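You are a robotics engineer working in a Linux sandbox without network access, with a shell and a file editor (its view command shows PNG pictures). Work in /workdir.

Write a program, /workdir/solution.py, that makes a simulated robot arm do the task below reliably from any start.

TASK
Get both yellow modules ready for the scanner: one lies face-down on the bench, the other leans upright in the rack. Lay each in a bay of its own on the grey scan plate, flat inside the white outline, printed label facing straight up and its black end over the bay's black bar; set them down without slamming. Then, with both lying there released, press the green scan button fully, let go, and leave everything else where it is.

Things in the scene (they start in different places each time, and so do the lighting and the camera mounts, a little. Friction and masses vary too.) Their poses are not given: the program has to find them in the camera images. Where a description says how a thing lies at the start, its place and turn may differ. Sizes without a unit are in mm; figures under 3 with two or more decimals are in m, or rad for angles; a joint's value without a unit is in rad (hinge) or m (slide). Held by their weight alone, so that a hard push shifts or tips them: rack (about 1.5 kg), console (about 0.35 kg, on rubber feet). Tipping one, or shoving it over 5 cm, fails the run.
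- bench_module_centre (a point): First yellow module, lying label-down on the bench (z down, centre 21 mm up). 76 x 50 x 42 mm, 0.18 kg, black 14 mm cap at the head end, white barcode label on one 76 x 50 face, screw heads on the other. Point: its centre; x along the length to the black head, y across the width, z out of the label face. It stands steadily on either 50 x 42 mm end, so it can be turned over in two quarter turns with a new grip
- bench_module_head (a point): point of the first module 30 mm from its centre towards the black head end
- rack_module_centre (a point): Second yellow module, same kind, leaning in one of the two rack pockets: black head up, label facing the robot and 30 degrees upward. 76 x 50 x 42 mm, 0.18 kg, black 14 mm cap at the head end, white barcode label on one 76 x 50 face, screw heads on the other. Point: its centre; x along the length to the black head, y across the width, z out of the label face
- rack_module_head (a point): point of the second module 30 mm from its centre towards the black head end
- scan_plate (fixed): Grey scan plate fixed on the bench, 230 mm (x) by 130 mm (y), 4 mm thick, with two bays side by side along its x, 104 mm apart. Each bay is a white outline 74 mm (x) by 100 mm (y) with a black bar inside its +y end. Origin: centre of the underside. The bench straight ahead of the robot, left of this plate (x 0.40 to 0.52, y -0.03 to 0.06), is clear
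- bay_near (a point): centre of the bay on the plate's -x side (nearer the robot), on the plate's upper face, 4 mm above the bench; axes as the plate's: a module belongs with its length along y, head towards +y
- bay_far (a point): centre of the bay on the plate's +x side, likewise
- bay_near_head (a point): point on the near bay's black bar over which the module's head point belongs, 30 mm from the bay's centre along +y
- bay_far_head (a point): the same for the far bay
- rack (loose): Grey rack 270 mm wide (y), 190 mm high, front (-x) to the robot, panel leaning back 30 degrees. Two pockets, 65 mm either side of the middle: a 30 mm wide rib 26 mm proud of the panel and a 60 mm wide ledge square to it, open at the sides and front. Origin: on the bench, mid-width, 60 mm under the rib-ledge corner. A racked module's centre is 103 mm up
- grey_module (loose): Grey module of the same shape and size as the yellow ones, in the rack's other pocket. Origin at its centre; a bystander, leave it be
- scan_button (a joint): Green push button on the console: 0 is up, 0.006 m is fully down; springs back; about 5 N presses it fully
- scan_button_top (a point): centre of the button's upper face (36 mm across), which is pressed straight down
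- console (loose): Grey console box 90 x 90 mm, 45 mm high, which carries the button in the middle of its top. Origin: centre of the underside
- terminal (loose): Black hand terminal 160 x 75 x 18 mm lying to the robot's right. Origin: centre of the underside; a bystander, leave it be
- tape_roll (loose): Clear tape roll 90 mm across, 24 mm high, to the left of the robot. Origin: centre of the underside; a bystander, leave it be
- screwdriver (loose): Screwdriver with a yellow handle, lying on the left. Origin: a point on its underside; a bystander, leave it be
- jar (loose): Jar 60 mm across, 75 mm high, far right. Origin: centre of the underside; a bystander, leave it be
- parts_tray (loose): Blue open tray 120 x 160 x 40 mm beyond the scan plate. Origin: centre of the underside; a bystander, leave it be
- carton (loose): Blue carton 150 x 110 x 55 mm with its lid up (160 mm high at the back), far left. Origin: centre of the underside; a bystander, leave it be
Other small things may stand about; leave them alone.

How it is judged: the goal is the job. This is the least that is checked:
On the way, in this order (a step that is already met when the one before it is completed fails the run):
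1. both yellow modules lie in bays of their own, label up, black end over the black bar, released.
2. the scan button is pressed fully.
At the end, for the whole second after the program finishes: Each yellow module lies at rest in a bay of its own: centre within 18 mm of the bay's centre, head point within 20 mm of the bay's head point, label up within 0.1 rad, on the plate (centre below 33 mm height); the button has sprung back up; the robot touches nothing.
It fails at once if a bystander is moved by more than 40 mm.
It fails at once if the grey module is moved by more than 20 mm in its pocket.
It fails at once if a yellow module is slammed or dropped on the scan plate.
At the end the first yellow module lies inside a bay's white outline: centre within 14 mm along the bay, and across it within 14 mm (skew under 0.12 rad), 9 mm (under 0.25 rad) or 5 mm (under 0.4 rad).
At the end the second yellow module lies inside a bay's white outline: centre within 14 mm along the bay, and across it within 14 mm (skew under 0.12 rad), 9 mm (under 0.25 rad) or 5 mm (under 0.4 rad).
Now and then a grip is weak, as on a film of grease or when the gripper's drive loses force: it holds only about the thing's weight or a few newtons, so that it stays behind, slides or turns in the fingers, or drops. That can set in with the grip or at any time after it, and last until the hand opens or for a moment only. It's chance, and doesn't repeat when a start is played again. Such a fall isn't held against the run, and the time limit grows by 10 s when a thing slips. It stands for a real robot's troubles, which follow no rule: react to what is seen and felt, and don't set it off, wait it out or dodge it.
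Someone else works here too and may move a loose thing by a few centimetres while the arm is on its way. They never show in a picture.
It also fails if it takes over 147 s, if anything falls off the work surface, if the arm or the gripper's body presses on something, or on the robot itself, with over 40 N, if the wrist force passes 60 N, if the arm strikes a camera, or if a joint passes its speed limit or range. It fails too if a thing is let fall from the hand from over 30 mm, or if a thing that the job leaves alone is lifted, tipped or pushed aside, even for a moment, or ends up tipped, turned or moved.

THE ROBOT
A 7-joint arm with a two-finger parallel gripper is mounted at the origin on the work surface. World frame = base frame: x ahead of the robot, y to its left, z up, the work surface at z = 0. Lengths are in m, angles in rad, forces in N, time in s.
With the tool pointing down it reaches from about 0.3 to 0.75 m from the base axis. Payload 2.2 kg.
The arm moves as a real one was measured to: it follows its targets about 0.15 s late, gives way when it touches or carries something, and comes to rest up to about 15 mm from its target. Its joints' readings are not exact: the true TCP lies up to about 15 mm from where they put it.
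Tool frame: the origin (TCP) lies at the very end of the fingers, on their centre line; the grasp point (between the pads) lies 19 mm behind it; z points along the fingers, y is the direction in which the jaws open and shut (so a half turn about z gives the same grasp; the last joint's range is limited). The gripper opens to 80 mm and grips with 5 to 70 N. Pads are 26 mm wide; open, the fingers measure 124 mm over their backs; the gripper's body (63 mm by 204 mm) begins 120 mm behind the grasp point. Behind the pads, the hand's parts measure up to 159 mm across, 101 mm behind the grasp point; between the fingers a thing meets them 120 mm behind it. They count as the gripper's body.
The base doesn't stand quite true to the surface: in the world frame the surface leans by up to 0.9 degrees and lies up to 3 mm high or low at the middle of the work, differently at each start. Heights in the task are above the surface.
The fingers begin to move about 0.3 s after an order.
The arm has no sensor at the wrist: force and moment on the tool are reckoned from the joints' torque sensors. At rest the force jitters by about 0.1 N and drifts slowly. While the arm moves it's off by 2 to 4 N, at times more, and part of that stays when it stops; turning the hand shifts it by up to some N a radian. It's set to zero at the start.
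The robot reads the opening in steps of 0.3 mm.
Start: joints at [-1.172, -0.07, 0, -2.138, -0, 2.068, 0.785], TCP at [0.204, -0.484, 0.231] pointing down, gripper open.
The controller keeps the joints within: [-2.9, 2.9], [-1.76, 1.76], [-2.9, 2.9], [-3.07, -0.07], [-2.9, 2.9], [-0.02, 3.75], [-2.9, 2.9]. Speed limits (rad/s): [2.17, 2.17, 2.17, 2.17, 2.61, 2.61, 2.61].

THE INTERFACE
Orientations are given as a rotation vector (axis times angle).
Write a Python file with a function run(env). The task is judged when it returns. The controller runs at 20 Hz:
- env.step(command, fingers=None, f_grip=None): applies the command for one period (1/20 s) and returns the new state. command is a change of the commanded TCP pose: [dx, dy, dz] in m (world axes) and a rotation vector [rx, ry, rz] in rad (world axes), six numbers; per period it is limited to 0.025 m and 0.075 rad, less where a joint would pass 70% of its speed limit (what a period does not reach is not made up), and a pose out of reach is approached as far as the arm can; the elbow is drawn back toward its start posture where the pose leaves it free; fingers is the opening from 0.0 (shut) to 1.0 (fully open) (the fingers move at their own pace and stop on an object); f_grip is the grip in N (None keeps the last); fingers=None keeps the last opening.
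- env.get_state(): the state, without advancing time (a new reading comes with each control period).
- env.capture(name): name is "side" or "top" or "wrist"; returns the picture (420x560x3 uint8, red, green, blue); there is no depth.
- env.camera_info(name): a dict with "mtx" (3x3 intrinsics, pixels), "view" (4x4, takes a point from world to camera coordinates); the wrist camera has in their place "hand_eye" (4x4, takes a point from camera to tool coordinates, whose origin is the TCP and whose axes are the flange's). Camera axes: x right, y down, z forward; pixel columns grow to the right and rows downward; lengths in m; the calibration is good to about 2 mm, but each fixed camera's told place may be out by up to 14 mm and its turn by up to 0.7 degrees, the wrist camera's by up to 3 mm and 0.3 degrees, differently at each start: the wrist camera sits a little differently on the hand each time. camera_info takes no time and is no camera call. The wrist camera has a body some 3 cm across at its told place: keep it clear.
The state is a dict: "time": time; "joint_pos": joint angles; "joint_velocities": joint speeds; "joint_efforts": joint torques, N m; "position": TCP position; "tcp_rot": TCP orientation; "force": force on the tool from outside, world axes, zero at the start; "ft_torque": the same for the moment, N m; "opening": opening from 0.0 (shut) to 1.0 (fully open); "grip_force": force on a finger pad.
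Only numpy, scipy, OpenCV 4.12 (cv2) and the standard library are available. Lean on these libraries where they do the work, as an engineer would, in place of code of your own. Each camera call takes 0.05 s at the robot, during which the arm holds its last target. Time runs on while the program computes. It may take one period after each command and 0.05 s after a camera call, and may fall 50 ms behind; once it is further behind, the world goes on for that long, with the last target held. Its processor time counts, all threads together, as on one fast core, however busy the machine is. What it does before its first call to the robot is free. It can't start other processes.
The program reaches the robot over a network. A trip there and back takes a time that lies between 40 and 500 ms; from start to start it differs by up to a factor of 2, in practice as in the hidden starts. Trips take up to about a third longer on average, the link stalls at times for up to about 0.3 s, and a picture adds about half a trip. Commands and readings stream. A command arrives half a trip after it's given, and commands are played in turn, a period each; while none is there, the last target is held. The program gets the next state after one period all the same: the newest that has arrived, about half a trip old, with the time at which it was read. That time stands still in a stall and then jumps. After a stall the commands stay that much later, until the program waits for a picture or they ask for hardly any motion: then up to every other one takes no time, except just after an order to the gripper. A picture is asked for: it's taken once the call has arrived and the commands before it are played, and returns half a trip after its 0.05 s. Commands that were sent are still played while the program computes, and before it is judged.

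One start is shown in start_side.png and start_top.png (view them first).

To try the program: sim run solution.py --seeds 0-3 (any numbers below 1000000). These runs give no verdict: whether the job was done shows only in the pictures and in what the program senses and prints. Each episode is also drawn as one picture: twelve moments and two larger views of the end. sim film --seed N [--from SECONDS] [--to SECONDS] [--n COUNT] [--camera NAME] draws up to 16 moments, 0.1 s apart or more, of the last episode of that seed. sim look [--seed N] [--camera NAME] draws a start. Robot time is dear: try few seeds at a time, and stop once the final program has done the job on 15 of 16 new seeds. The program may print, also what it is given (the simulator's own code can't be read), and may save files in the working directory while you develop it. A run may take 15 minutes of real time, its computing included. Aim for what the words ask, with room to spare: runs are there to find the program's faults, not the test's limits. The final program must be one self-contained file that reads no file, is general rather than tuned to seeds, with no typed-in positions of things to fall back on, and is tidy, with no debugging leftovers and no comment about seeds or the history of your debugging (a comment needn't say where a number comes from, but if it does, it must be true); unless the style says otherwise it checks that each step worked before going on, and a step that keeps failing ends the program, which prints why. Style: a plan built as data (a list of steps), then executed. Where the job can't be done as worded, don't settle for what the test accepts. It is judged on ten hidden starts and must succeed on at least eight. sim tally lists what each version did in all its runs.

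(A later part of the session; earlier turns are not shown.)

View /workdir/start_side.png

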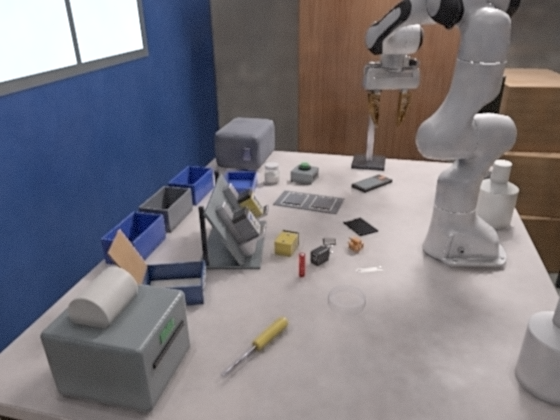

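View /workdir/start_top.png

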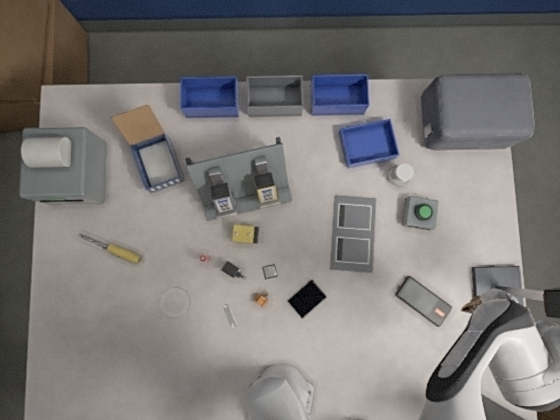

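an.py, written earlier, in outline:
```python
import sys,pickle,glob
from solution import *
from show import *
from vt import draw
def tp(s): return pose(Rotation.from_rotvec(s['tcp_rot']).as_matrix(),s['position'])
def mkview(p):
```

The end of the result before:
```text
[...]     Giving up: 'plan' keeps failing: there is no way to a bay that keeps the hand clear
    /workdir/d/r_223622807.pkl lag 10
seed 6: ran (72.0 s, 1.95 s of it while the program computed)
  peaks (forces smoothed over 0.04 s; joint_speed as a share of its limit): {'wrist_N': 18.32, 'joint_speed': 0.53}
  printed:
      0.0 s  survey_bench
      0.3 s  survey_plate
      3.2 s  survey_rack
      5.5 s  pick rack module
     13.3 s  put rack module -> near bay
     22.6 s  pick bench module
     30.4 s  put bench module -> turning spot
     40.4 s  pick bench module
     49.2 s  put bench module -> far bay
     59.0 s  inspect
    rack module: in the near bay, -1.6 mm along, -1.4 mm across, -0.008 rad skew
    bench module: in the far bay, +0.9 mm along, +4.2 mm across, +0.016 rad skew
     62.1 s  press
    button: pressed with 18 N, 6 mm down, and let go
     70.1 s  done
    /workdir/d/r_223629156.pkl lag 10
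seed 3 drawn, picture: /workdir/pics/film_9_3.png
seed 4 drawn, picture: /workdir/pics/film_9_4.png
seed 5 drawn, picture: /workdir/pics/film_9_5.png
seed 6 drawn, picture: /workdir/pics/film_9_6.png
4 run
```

```bash
cd /workdir; python3 an.py d/r_223624362.pkl 24 66; cp m.png m4.png; python3 an.py d/r_223622807.pkl 38 66
```

View /workdir/m4.png

View /workdir/m.png

```text
27.5 wrist tool [530.3 270.2  75.   32.6 -11.   73.1] op 79.8 F 0
      mod 151  0.07s ['[509.1 297.5  18.7] [175.4  -0.9  73.5]'] exp [528.5 270.6  22.5] [179.7  -0.9  73.1]
32.3 wrist tool [508.8 293.7  78.6 -48.2  12.6  72.9] op 79.8 F 0
      mod 151  0.07s ['[514.9 296.2  28.1] [178.   -3.2  73.6]'] exp [509.1 297.5  18.7] [175.4  -0.9  73.5]
37.2 wrist tool [514.6 295.4  85.3  33.5 -14.1  74. ] op 79.8 F 0
      mod 151  0.07s ['[508.4 294.2  25.8] [178.6  -3.2  73. ]'] exp [514.9 296.2  28.1] [178.   -3.2  73.6]
39.0 wrist tool [508.9 297.8  31.4  34.5 -13.1  74.2] op 79.8 F 0
      mod 151  0.08s ['[507.6 294.1  25.3] [179.5  -2.8  73.3]'] exp [508.4 294.2  25.8] [178.6  -3.2  73. ]
42.5 wrist tool [510.9 296.5  80.7  33.  -13.1  74.1] op 47.8 F 40
      mod 36 held 0.10s ['[-0.4  1.1 -0.7] [ 32.4  -0.1 180. ]'] exp [-1.  -0.  -3.8] [ 35.   0. 180.]
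46.6 wrist tool [414.2  -1.5 109.2 -37.9 -41.2 135.2] op 47.8 F 40
      mod 36 held 0.10s ['[-1.   1.2  0.6] [  31.8   -0.1 -180. ]'] exp [-0.4  1.1 -0.7] [ 32.4  -0.1 180. ]
53.1 wrist tool [423.6   2.7 118.9 -41.4 -43.  135.3] op 79.8 F 0
      mod 151  0.08s ['[426.    3.3  36.2] [-90.3  -3.4 134.5]'] exp [421.7   1.8  37.7] [-88.9  -0.3 135.2]
56.5 wrist tool [427.1   3.3 105.6  29.3  19.4 134.6] op 79.8 F 0
      mod 151  0.00s [] exp [426.    3.3  36.2] [-90.3  -3.4 134.5]
60.7 wrist tool [395.2   5.3 229.7  -1.5   2.1   0.9] op 79.8 F 0
      mod 151  0.15s ['[427.4 -13.4  25.4] [-91.1   1.8  43.1]'] 
63.6 wrist tool [427.5 -13.2  99.6  29.7 -32.2  41.3] op 79.8 F 0
      mod 151  0.06s [] exp [427.4 -13.4  25.4] [-91.1   1.8  43.1]
64.1 top tool [427.5 -13.2  99.6  29.7 -32.2  41.3] op 79.8 F 0
40.0 wrist tool [426.   32.4 115.   44.8 -12.8  75.5] op 79.8 F 0
      mod 151  0.07s ['[422.7  28.6  34.8] [90.6  1.  74.6]'] exp [421.4  28.   37.6] [89.  -0.3 74.7]
43.1 wrist tool [422.6  26.1 103.8 -43.7  11.6  74.7] op 79.8 F 0
      mod 151  0.24s ['[436.4  29.2  38.7] [90.1 -2.8 74.9]'] exp [422.7  28.6  34.8] [90.6  1.  74.6]
45.1 wrist tool [434.5  23.2  47.4 -44.8   9.7  73.8] op 79.8 F 0
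      mod 151  0.22s ['[434.2  31.2  38.5] [88.8 -2.8 75. ]'] exp [436.4  29.2  38.7] [90.1 -2.8 74.9]
48.9 wrist tool [436.7  29.5 113.  -42.8   8.9  73.7] op 47.8 F 40
      mod 36 held 0.10s ['[ 0.7  1.4 -4.3] [-135.1    0.1  179.9]'] exp [ 0.5 -0.  -4. ] [-135.    0. -180.]
52.2 wrist tool [ 415.8 -167.4   74.2   43.    -9.3   81.5] op 47.8 F 40
      mod 36 held 0.10s ['[ 1.3  1.5 -4.6] [-133.4    0.2  179.7]'] exp [ 0.7  1.4 -4.3] [-135.1    0.1  179.9]
      plate None
59.1 wrist tool [ 413.9 -195.    85.3   47.    -8.    83.3] op 71.9 F 0
      mod 151  0.15s ['[ 412.5 -198.9   21.6] [-0.1 -0.2 82.4]'] exp [ 412.5 -197.6   24. ] [-0.9 -2.4 82.2]
      plate [ 448.7 -212.2    3.2] [-1.9  0.3 -8.3]
62.3 wrist tool [ 411.2 -199.2   75.2  -15.     0.2   82.2] op 79.8 F 0
      mod 151  0.17s ['[ 423.8 -194.3   28.7] [-0.4  0.7 82.5]'] exp [ 412.5 -198.9   21.6] [-0.1 -0.2 82.4]
65.1 top tool [ 413.7 -202.6  128.   -16.    -0.2   82.1] op 79.8 F 0
```

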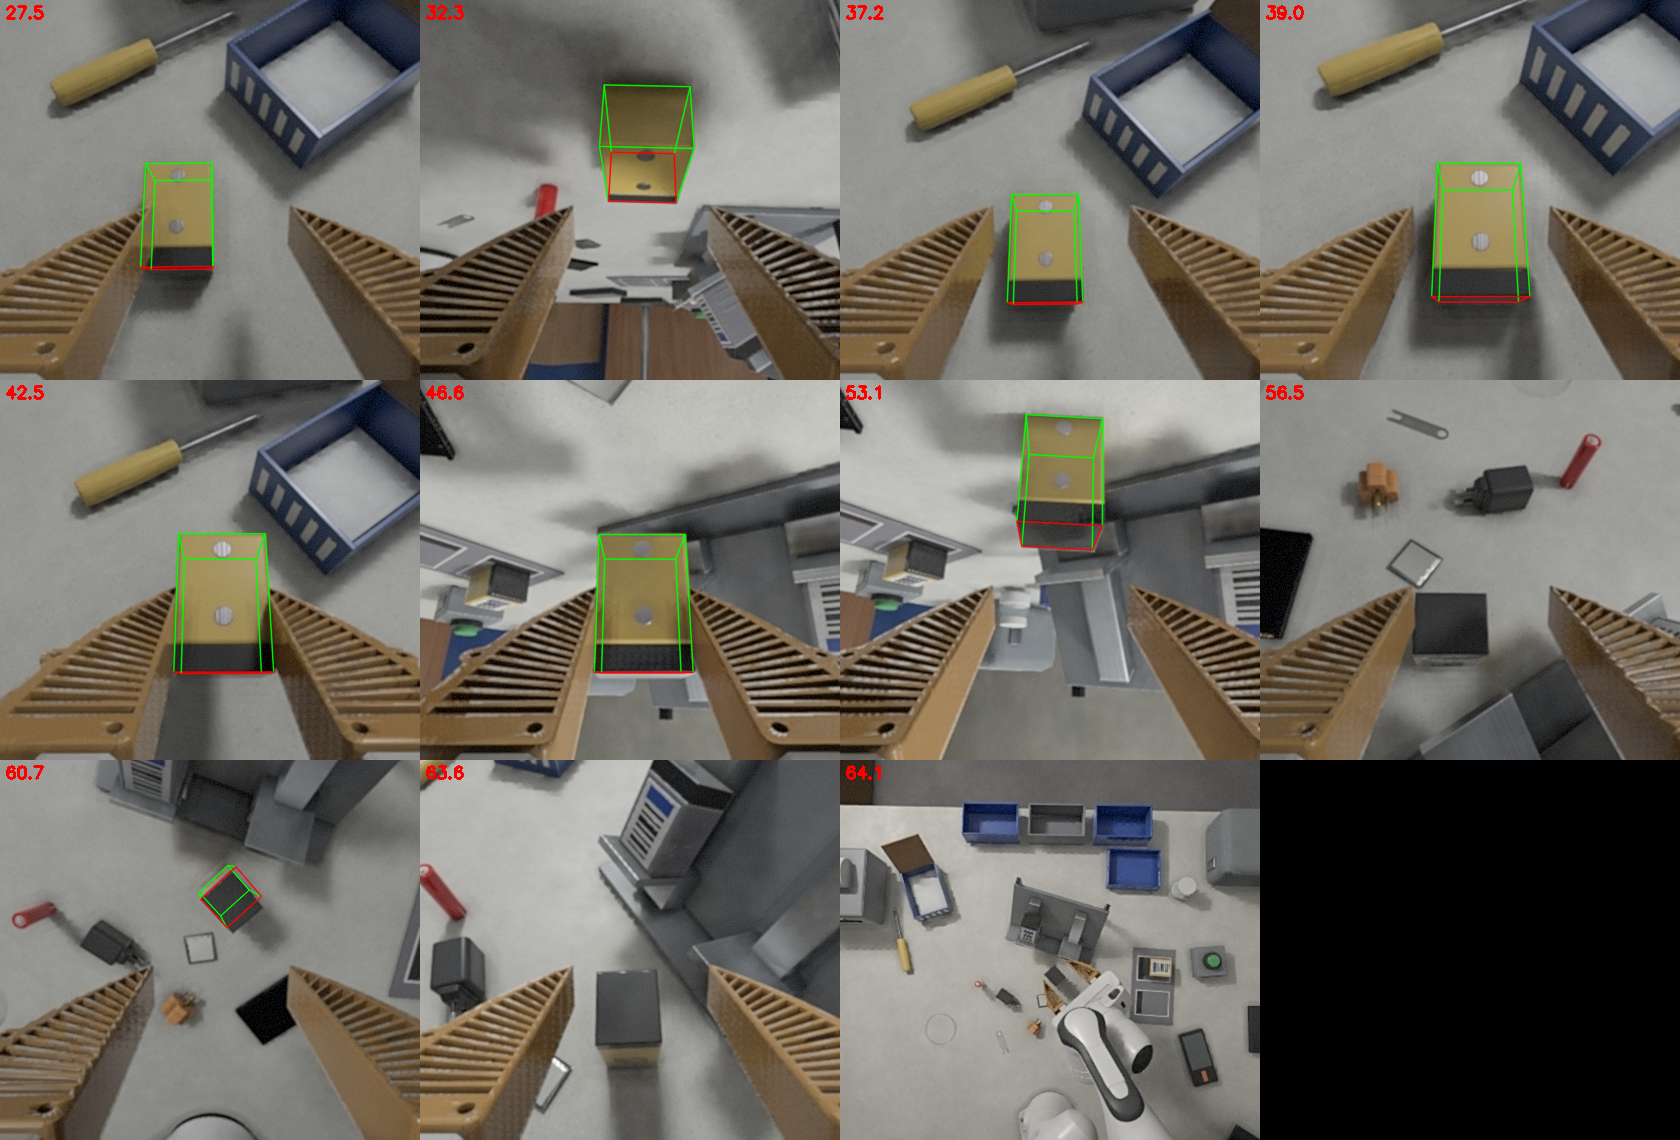

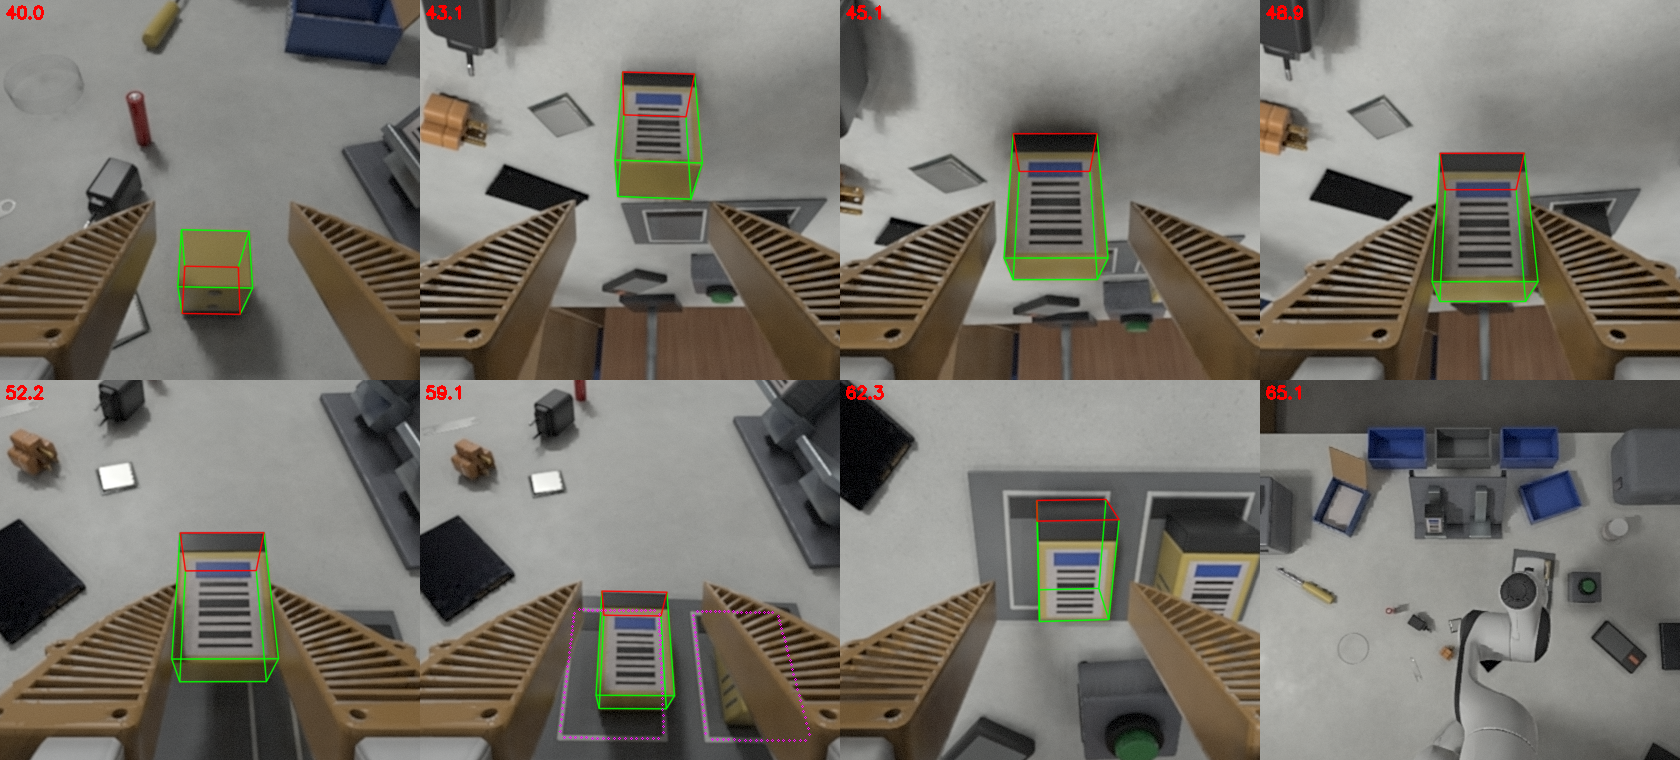

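```bash
cd /workdir; cat > cal.py <<'E'
from an import *
np.set_printoptions(precision=1,suppress=True,linewidth=220)
def sightings(fn):
    log,pics,marks=pickle.load(open(fn,'rb'));S=[];marks=[];epoch=0;was=False;last={}
    for p in pics:
        if p[0]!='wrist':continue
        s=p[2];held=s['grip_force']>20
        for name,cam,a,k,r,dt in p[4]:
            if name=='fit_plate' and r is not None: S.append(('plate',s,cam,r,p[3]['hand_eye']))
            if name=='find_modules' and not held and r and len(r)==1:
                m=r[0];key=None
                for kk,v in last.items():
                    if alike(v,m,.022,8): key=kk
                if key is None: key='m%d'%len(S)
                last[key]=m;S.append((key,s,cam,m,p[3]['hand_eye']))
        if held:
            for kk in list(last):
                if np.linalg.norm(last[kk][:2,3]-s['position'][:2])<.03: del last[kk]
    c=Counter(x[0] for x in S);return [x for x in S if c[x[0]]>1]
def model(S,sq=.01,use=None,he=True):
    keys=sorted({x[0] for x in S});rows=[];b=[]
    for key,s,cam,m,E in S:
        f=link_frames(s['joint_pos']);ax=f[:7,:3,2];p=m[:3,3]
        J=np.cross(ax,p-f[:7,:3,3]).T
        Rc=cam[:3,:3];H=np.c_[Rc,np.cross(Rc.T,p-cam[:3,3]).T]
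        L=np.zeros((3,3*len(keys)));i=keys.index(key);L[:,3*i:3*i+3]=-np.eye(3)
        rows.append(np.c_[J*sq,H*np.r_[[.0017]*3,[.003]*3]*he,L]);b.append(-p)
    A=np.array(rows);b=np.array(b);n=A.shape[2];use=np.ones(len(S),bool) if use is None else use
    x=np.linalg.lstsq(np.vstack([A[use].reshape(-1,n)/.0015,np.eye(n)[:13]]),np.r_[b[use].ravel()/.0015,np.zeros(13)],rcond=None)[0]
    corrected=-b+A[:,:,:13]@x[:13];res=corrected.copy();raw=-b.copy()
    for k in keys:
        I=[i for i,s in enumerate(S) if s[0]==k];res[I]-=res[I].mean(0);raw[I]-=raw[I].mean(0)
    return x,raw*1e3,res*1e3
if __name__=='__main__':
  for fn in sys.argv[1:]:
    S=sightings(fn);x,raw,res=model(S)
    print(fn,len(S),'dq deg',np.degrees(x[:7]*.01).round(2),'raw',raw.std(0),abs(raw).max(0),'fit',res.std(0),abs(res).max(0))
    if len(sys.argv)==2:
        for s,a,r in zip(S,raw,res): print('  ',s[0],'%.1f'%s[1]['time'],np.degrees(waypoint(tp(s[1]))[3:]),a,r,np.degrees(s[1]['joint_pos']).round())
E
python3 cal.py d/r_*.pkl; python3 cal.py d/r_223622807.pkl;  python3 cal.py d/r_223423762.pkl
```

```text
d/r_222949816.pkl 29 dq deg [-0.   0.3  0.4 -0.1  1.2 -0.7 -1.3] raw [2.6 3.  1.9] [7.9 6.7 5.6] fit [0.4 0.7 0.5] [1.5 1.6 1.4]
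d/r_223384687.pkl 4 dq deg [-0.  -0.   0.4 -0.6  0.1 -0.3 -0.5] raw [1.4 2.3 2.3] [2.5 3.7 3.9] fit [0.6 0.7 0.7] [1.  1.  1.1]
d/r_223423762.pkl 22 dq deg [ 0.   0.2  0.5 -0.2  1.4 -0.7 -1.2] raw [4.  3.6 3.2] [9.  6.4 8.1] fit [0.7 0.6 1. ] [2.2 1.2 2.5]
d/r_223622807.pkl 15 dq deg [-0.   0.8  0.4  0.6  1.  -1.  -1.6] raw [5.1 3.6 1.9] [10.9  7.4  3.5] fit [0.9 0.9 1. ] [1.7 1.6 1.8]
d/r_223624362.pkl 10 dq deg [ 0.   0.3 -0.   0.3  0.9 -0.7 -1.1] raw [3.  4.1 2.4] [6.  9.3 5.8] fit [0.5 1.2 2.1] [1.3 2.5 4.9]
d/r_223629156.pkl 19 dq deg [-0.1  0.9  0.5  0.6  1.2 -1.1 -1.2] raw [4.4 4.9 2.7] [9.5 8.1 5.1] fit [1.1 1.2 1.6] [2.8 2.5 3.9]
d/r_223633713.pkl 19 dq deg [-0.1  0.5  0.2  0.3  1.  -0.7 -1.2] raw [4.1 3.6 1.8] [7.7 7.8 3.7] fit [0.9 0.7 1. ] [1.7 1.7 2. ]
d/r_223622807.pkl 15 dq deg [-0.   0.8  0.4  0.6  1.  -1.  -1.6] raw [5.1 3.6 1.9] [10.9  7.4  3.5] fit [0.9 0.9 1. ] [1.7 1.6 1.8]
   plate 2.9 [ 1.1 -0.  -9.1] [ 0.3 -7.4  2.5] [-0.9 -1.5  0.5] [ -40.  -11.   14. -139.    5.  128.   25.]
   m1 4.9 [  1.5 -19.5   0.2] [ 1.  -5.7 -0.9] [ 0.8  0.2 -1.4] [ -14.  -36.   18. -150.   15.  134.   39.]
   m2 4.9 [  1.5 -19.5   0.2] [ 5.4 -4.  -2.1] [ 1.2  1.6 -1.1] [ -14.  -36.   18. -150.   15.  134.   39.]
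   m1 7.1 [  0.4 -34.   -2.7] [-0.3  2.2  0.2] [-0.7 -0.4  0.7] [ -13.    5.    9. -135.   18.  174.   26.]
   m1 9.1 [ -0.2 -33.8  -1.9] [-0.6  3.5  0.7] [-0.1  0.2  0.7] [ -14.   13.   13. -138.   17.  184.   26.]
   plate 15.8 [-25.6   3.3  80.7] [ 5.1  3.9 -0.2] [ 1.2  0.5 -1.2] [ -14.   12.    1. -128.  -39.  137.  -19.]
   plate 21.7 [-27.1   1.4  81.7] [ 5.5  5.7 -0.5] [ 1.4  1.3 -1.1] [  -5.   12.   -8. -129.  -40.  139.  -19.]
   m2 24.5 [-44.2  -3.4  90.9] [-2.5  2.2  0.5] [-1.4 -0.5  0.2] [ 44.  43.   2. -82. -33.  92.  12.]
   m2 26.3 [-44.4  -4.1  91.8] [-2.9  1.8  1.6] [ 0.2 -1.1  0.8] [ 50.  47.  -4. -84. -29.  97.  12.]
   m10 40.0 [ 44.8 -12.8  75.5] [-8.4 -1.1 -2.5] [-0.4  1.  -0.6] [ -17.   -3.   -4. -150.   59.  123.  -96.]
   m10 43.1 [-43.7  11.6  74.7] [ 5.3 -0.5  1.4] [ 0.2 -0.8  0.3] [   5.   15.   21. -125.  -38.  102.   18.]
   m10 45.1 [-44.8   9.7  73.8] [3.1 1.6 1.1] [ 0.2 -0.2  0.4] [  17.   22.    8. -125.  -40.  109.   23.]
   m13 59.1 [47.  -8.  83.3] [-5.6 -2.3 -3.5] [-0.6 -0.5 -1.2] [ -55.   22.    9. -120.   35.  105. -105.]
   plate 59.1 [47.  -8.  83.3] [-10.9  -2.2  -1.8] [-1.7 -0.3  1.8] [ -55.   22.    9. -120.   35.  105. -105.]
   m13 62.3 [-15.    0.2  82.2] [5.6 2.3 3.5] [0.6 0.5 1.2] [ -38.   -3.   18. -150.  -26.  149.  -35.]
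d/r_223423762.pkl 22 dq deg [ 0.   0.2  0.5 -0.2  1.4 -0.7 -1.2] raw [4.  3.6 3.2] [9.  6.4 8.1] fit [0.7 0.6 1. ] [2.2 1.2 2.5]
   plate 3.2 [ 1.2 -0.5  7.6] [-1.5 -4.5  0.2] [ 0.5 -0.  -0.6] [ -44.    6.   13. -119.   -0.  125.    6.]
   m1 6.1 [  1.1 -19.8   0.2] [ 2.7 -6.1  2.2] [ 0.6 -0.6 -0.3] [ -15.  -30.   21. -150.   15.  141.   39.]
   m1 7.9 [  0.  -33.5  -2.8] [ 0.7  3.  -0.1] [-0.5  0.9 -0.3] [ -24.   -4.   29. -145.  -12.  175.   65.]
   m1 10.1 [ -1.7 -33.5  -2.9] [-3.3  3.1 -2. ] [-0.1 -0.3  0.6] [ -16.    7.   15. -139.  -77.  178.  122.]
   plate 17.4 [-24.6  -2.8  94.5] [6.8 5.2 3.3] [ 0.5 -0.1  0.1] [ -17.    6.  -11. -140.  -46.  153.  -38.]
   m5 23.6 [-25.6  -5.4  95.9] [3.9 4.2 0.5] [ 0.1 -0.5 -0. ] [ -19.    7.   -9. -140.  -51.  156.  -34.]
   plate 23.6 [-25.6  -5.4  95.9] [6.7 6.4 2.8] [ 0.5  0.2 -0.1] [ -19.    7.   -9. -140.  -51.  156.  -34.]
   m7 26.3 [-44.1  -3.3  92.9] [1.3 2.5 1.9] [-1.6  0.5  0.1] [  24.   20.   13. -122.  -43.  107.   15.]
   m7 29.3 [ 5.7 -2.2 92.5] [-0.3 -1.9 -1.9] [ 0.7 -0.1 -1. ] [  16.    2.   -2. -141.    9.  146.  -41.]
   m7 31.3 [ 4.9 -2.1 92.7] [-1.  -0.6  0.1] [ 0.9 -0.3  0.9] [  16.    9.   -1. -142.   10.  154.  -42.]
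   m10 43.2 [ 7.7 -0.5 90.1] [-2.4 -2.9 -0.3] [0.1 0.4 0.9] [   2.   -6.   -1. -152.   14.  146.  -55.]
   m10 45.8 [-44.7  -0.4  88.4] [2.1 1.2 0.1] [ 0.   0.  -0.8] [  16.   11.   11. -135.  -46.  114.   16.]
   m10 47.5 [-45.2  -2.7  89.9] [0.3 1.6 0.2] [-0.1 -0.4 -0.2] [  23.   17.    4. -135.  -50.  119.   20.]
   m13 61.3 [45.7 -1.  89.9] [-9.  -5.1 -8.1] [-0.3  0.4 -2.5] [ -28.    6.    4. -139.   46.  115. -101.]
   m13 64.6 [-55.9  -0.5  89.2] [5.6 1.3 4.7] [ 0.4 -1.2  1.5] [   6.   16.   24. -133.  -53.  100.   20.]
   m13 66.4 [-56.   -2.7  88.8] [3.4 3.8 3.4] [-0.1  0.8  1. ] [  20.   22.   10. -130.  -54.  106.   25.]
   plate 73.5 [33.4 -1.1 94.9] [-6.7  0.  -1.3] [-2.2  1.2  1.3] [ -30.   36.   -7.  -90.   32.  103. -100.]
   m17 80.2 [33.4  1.7 96.1] [-0.9  2.  -5.3] [ 0.2  0.8 -1.5] [-46.  44.   9. -78.  19.  98. -96.]
   plate 80.2 [33.4  1.7 96.1] [-4.1 -2.  -5.6] [ 0.2 -0.3 -0.2] [-46.  44.   9. -78.  19.  98. -96.]
   plate 83.4 [-1.2  1.2  4.5] [-1.1 -5.2  0.6] [ 0.6 -0.9 -0.5] [ -29.    6.   -2. -120.   -2.  125.   10.]
   m5 83.4 [-1.2  1.2  4.5] [-3.9 -4.2 -0.5] [-0.1  0.5  0. ] [ -29.    6.   -2. -120.   -2.  125.   10.]
   m17 83.4 [-1.2  1.2  4.5] [ 0.9 -2.   5.3] [-0.2 -0.8  1.5] [ -29.    6.   -2. -120.   -2.  125.   10.]
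```

```bash
cd /workdir; cat > cal2.py <<'E'
from cal import *
np.set_printoptions(precision=2,suppress=True,linewidth=220)
runs=[sightings(f) for f in sys.argv[1:]]
def blocks(S,sag):
    keys=sorted({x[0] for x in S});G=[];Lc=[];b=[]
    for key,s,cam,m,E in S:
        f=link_frames(s['joint_pos']);ax=f[:7,:3,2]
        # landmark in the uncorrected reading frame
        T=tp(s);p=transform(T@E@np.linalg.inv(cam),m[:3,3]);cam=T@E
        J=np.cross(ax,p-f[:7,:3,3]).T;Rc=cam[:3,:3];H=np.c_[Rc,np.cross(Rc.T,p-cam[:3,3]).T]
        L=np.zeros((3,3*len(keys)));i=keys.index(key);L[:,3*i:3*i+3]=-np.eye(3)
        G.append(np.c_[J*.02,sag*(J*s['joint_efforts'])[:,[1,2,3]]*3e-4]);Lc.append(np.c_[H*np.r_[[.0017]*3,[.003]*3],L]);b.append(-p)
    return np.vstack(G),np.vstack(Lc),np.concatenate(b),keys
def fit(B):
    H=np.eye(10);g=np.zeros(10)
    for G,L,b,_ in B:
        P=np.zeros(L.shape[1]);P[:6]=1;w=1/.0015
        M=np.eye(len(b))-L*w@np.linalg.solve(L.T@L*w*w+np.diag(P),L.T*w)
        H+=G.T@M@G*w*w;g+=G.T@M@b*w*w
    return np.linalg.solve(H,g),np.sqrt(np.diag(np.linalg.inv(H)))
def resid(x,blk):
    G,L,b,_=blk;L=L[:,6:];r=G@x-b;z=np.linalg.lstsq(L,-r,rcond=None)[0];return (r+L@z).reshape(-1,3)*1e3,z
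for sag in (0,1):
    B=[blocks(S,sag) for S in runs];x,sd=fit(B);print('dq deg',np.degrees(x[:7]*.02),'+-',np.degrees(sd[:7]*.02),'sag',x[7:]*3e-4*1e3)
    for i,blk in enumerate(B):
        xi=fit(B[:i]+B[i+1:])[0];r,z=resid(xi,blk);r0=resid(0*xi,blk)[0]
        print('  held-out',i,'raw max',abs(r0).max(0),'cal max',abs(r).max(0),'sd',r.std(0),'plate z',z[-1]*1e3 if 'plate' in blk[3] else '')
E
python3 cal2.py d/r_*.pkl
```

```text
dq deg [-1.39  0.68  0.45  0.27  1.18 -0.79 -2.01] +- [1.05 0.16 0.11 0.1  0.07 0.08 0.18] sag [0. 0. 0.]
  held-out 0 raw max [7.85 6.74 5.58] cal max [0.88 3.69 2.12] sd [0.42 1.16 0.83] plate z 7.547773585749194
  held-out 1 raw max [2.5  3.73 3.87] cal max [0.65 0.79 0.9 ] sd [0.38 0.56 0.77] plate z 
  held-out 2 raw max [8.97 6.43 8.09] cal max [2.33 1.78 5.02] sd [1.3  0.77 1.85] plate z 2.74623949993821
  held-out 3 raw max [10.91  7.44  3.53] cal max [3.5  2.28 3.28] sd [1.31 1.21 1.28] plate z 1.8916748894007427
  held-out 4 raw max [5.97 9.34 5.82] cal max [1.59 3.29 4.61] sd [0.82 1.6  2.02] plate z 1.6241262727968344
  held-out 5 raw max [9.48 8.1  5.14] cal max [3.85 2.19 4.48] sd [1.35 1.31 2.01] plate z 10.648992201896682
  held-out 6 raw max [7.71 7.85 3.74] cal max [3.34 2.39 3.05] sd [1.09 1.26 1.74] plate z 5.891808424037289
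dq deg [-1.11  0.43  0.49  0.08  1.16 -0.91 -2.1 ] +- [1.06 0.21 0.13 0.17 0.07 0.09 0.18] sag [-0.05  0.28  0.2 ]
  held-out 0 raw max [7.85 6.74 5.58] cal max [1.09 3.45 2.05] sd [0.46 1.11 0.9 ] plate z 9.6218343057779
  held-out 1 raw max [2.5  3.73 3.87] cal max [0.62 0.93 0.96] sd [0.39 0.57 0.79] plate z 
  held-out 2 raw max [8.97 6.43 8.09] cal max [2.38 2.11 5.13] sd [1.35 0.98 1.95] plate z 4.483021234628658
  held-out 3 raw max [10.91  7.44  3.53] cal max [3.86 2.92 3.09] sd [1.41 1.44 1.17] plate z 3.2140310615887224
  held-out 4 raw max [5.97 9.34 5.82] cal max [1.65 4.71 4.5 ] sd [0.83 2.01 1.92] plate z 3.4987489130534932
  held-out 5 raw max [9.48 8.1  5.14] cal max [3.97 2.3  4.01] sd [1.43 1.43 1.81] plate z 12.221959950311986
  held-out 6 raw max [7.71 7.85 3.74] cal max [3.16 2.06 2.91] sd [1.04 1.23 1.67] plate z 7.304951164987715
```

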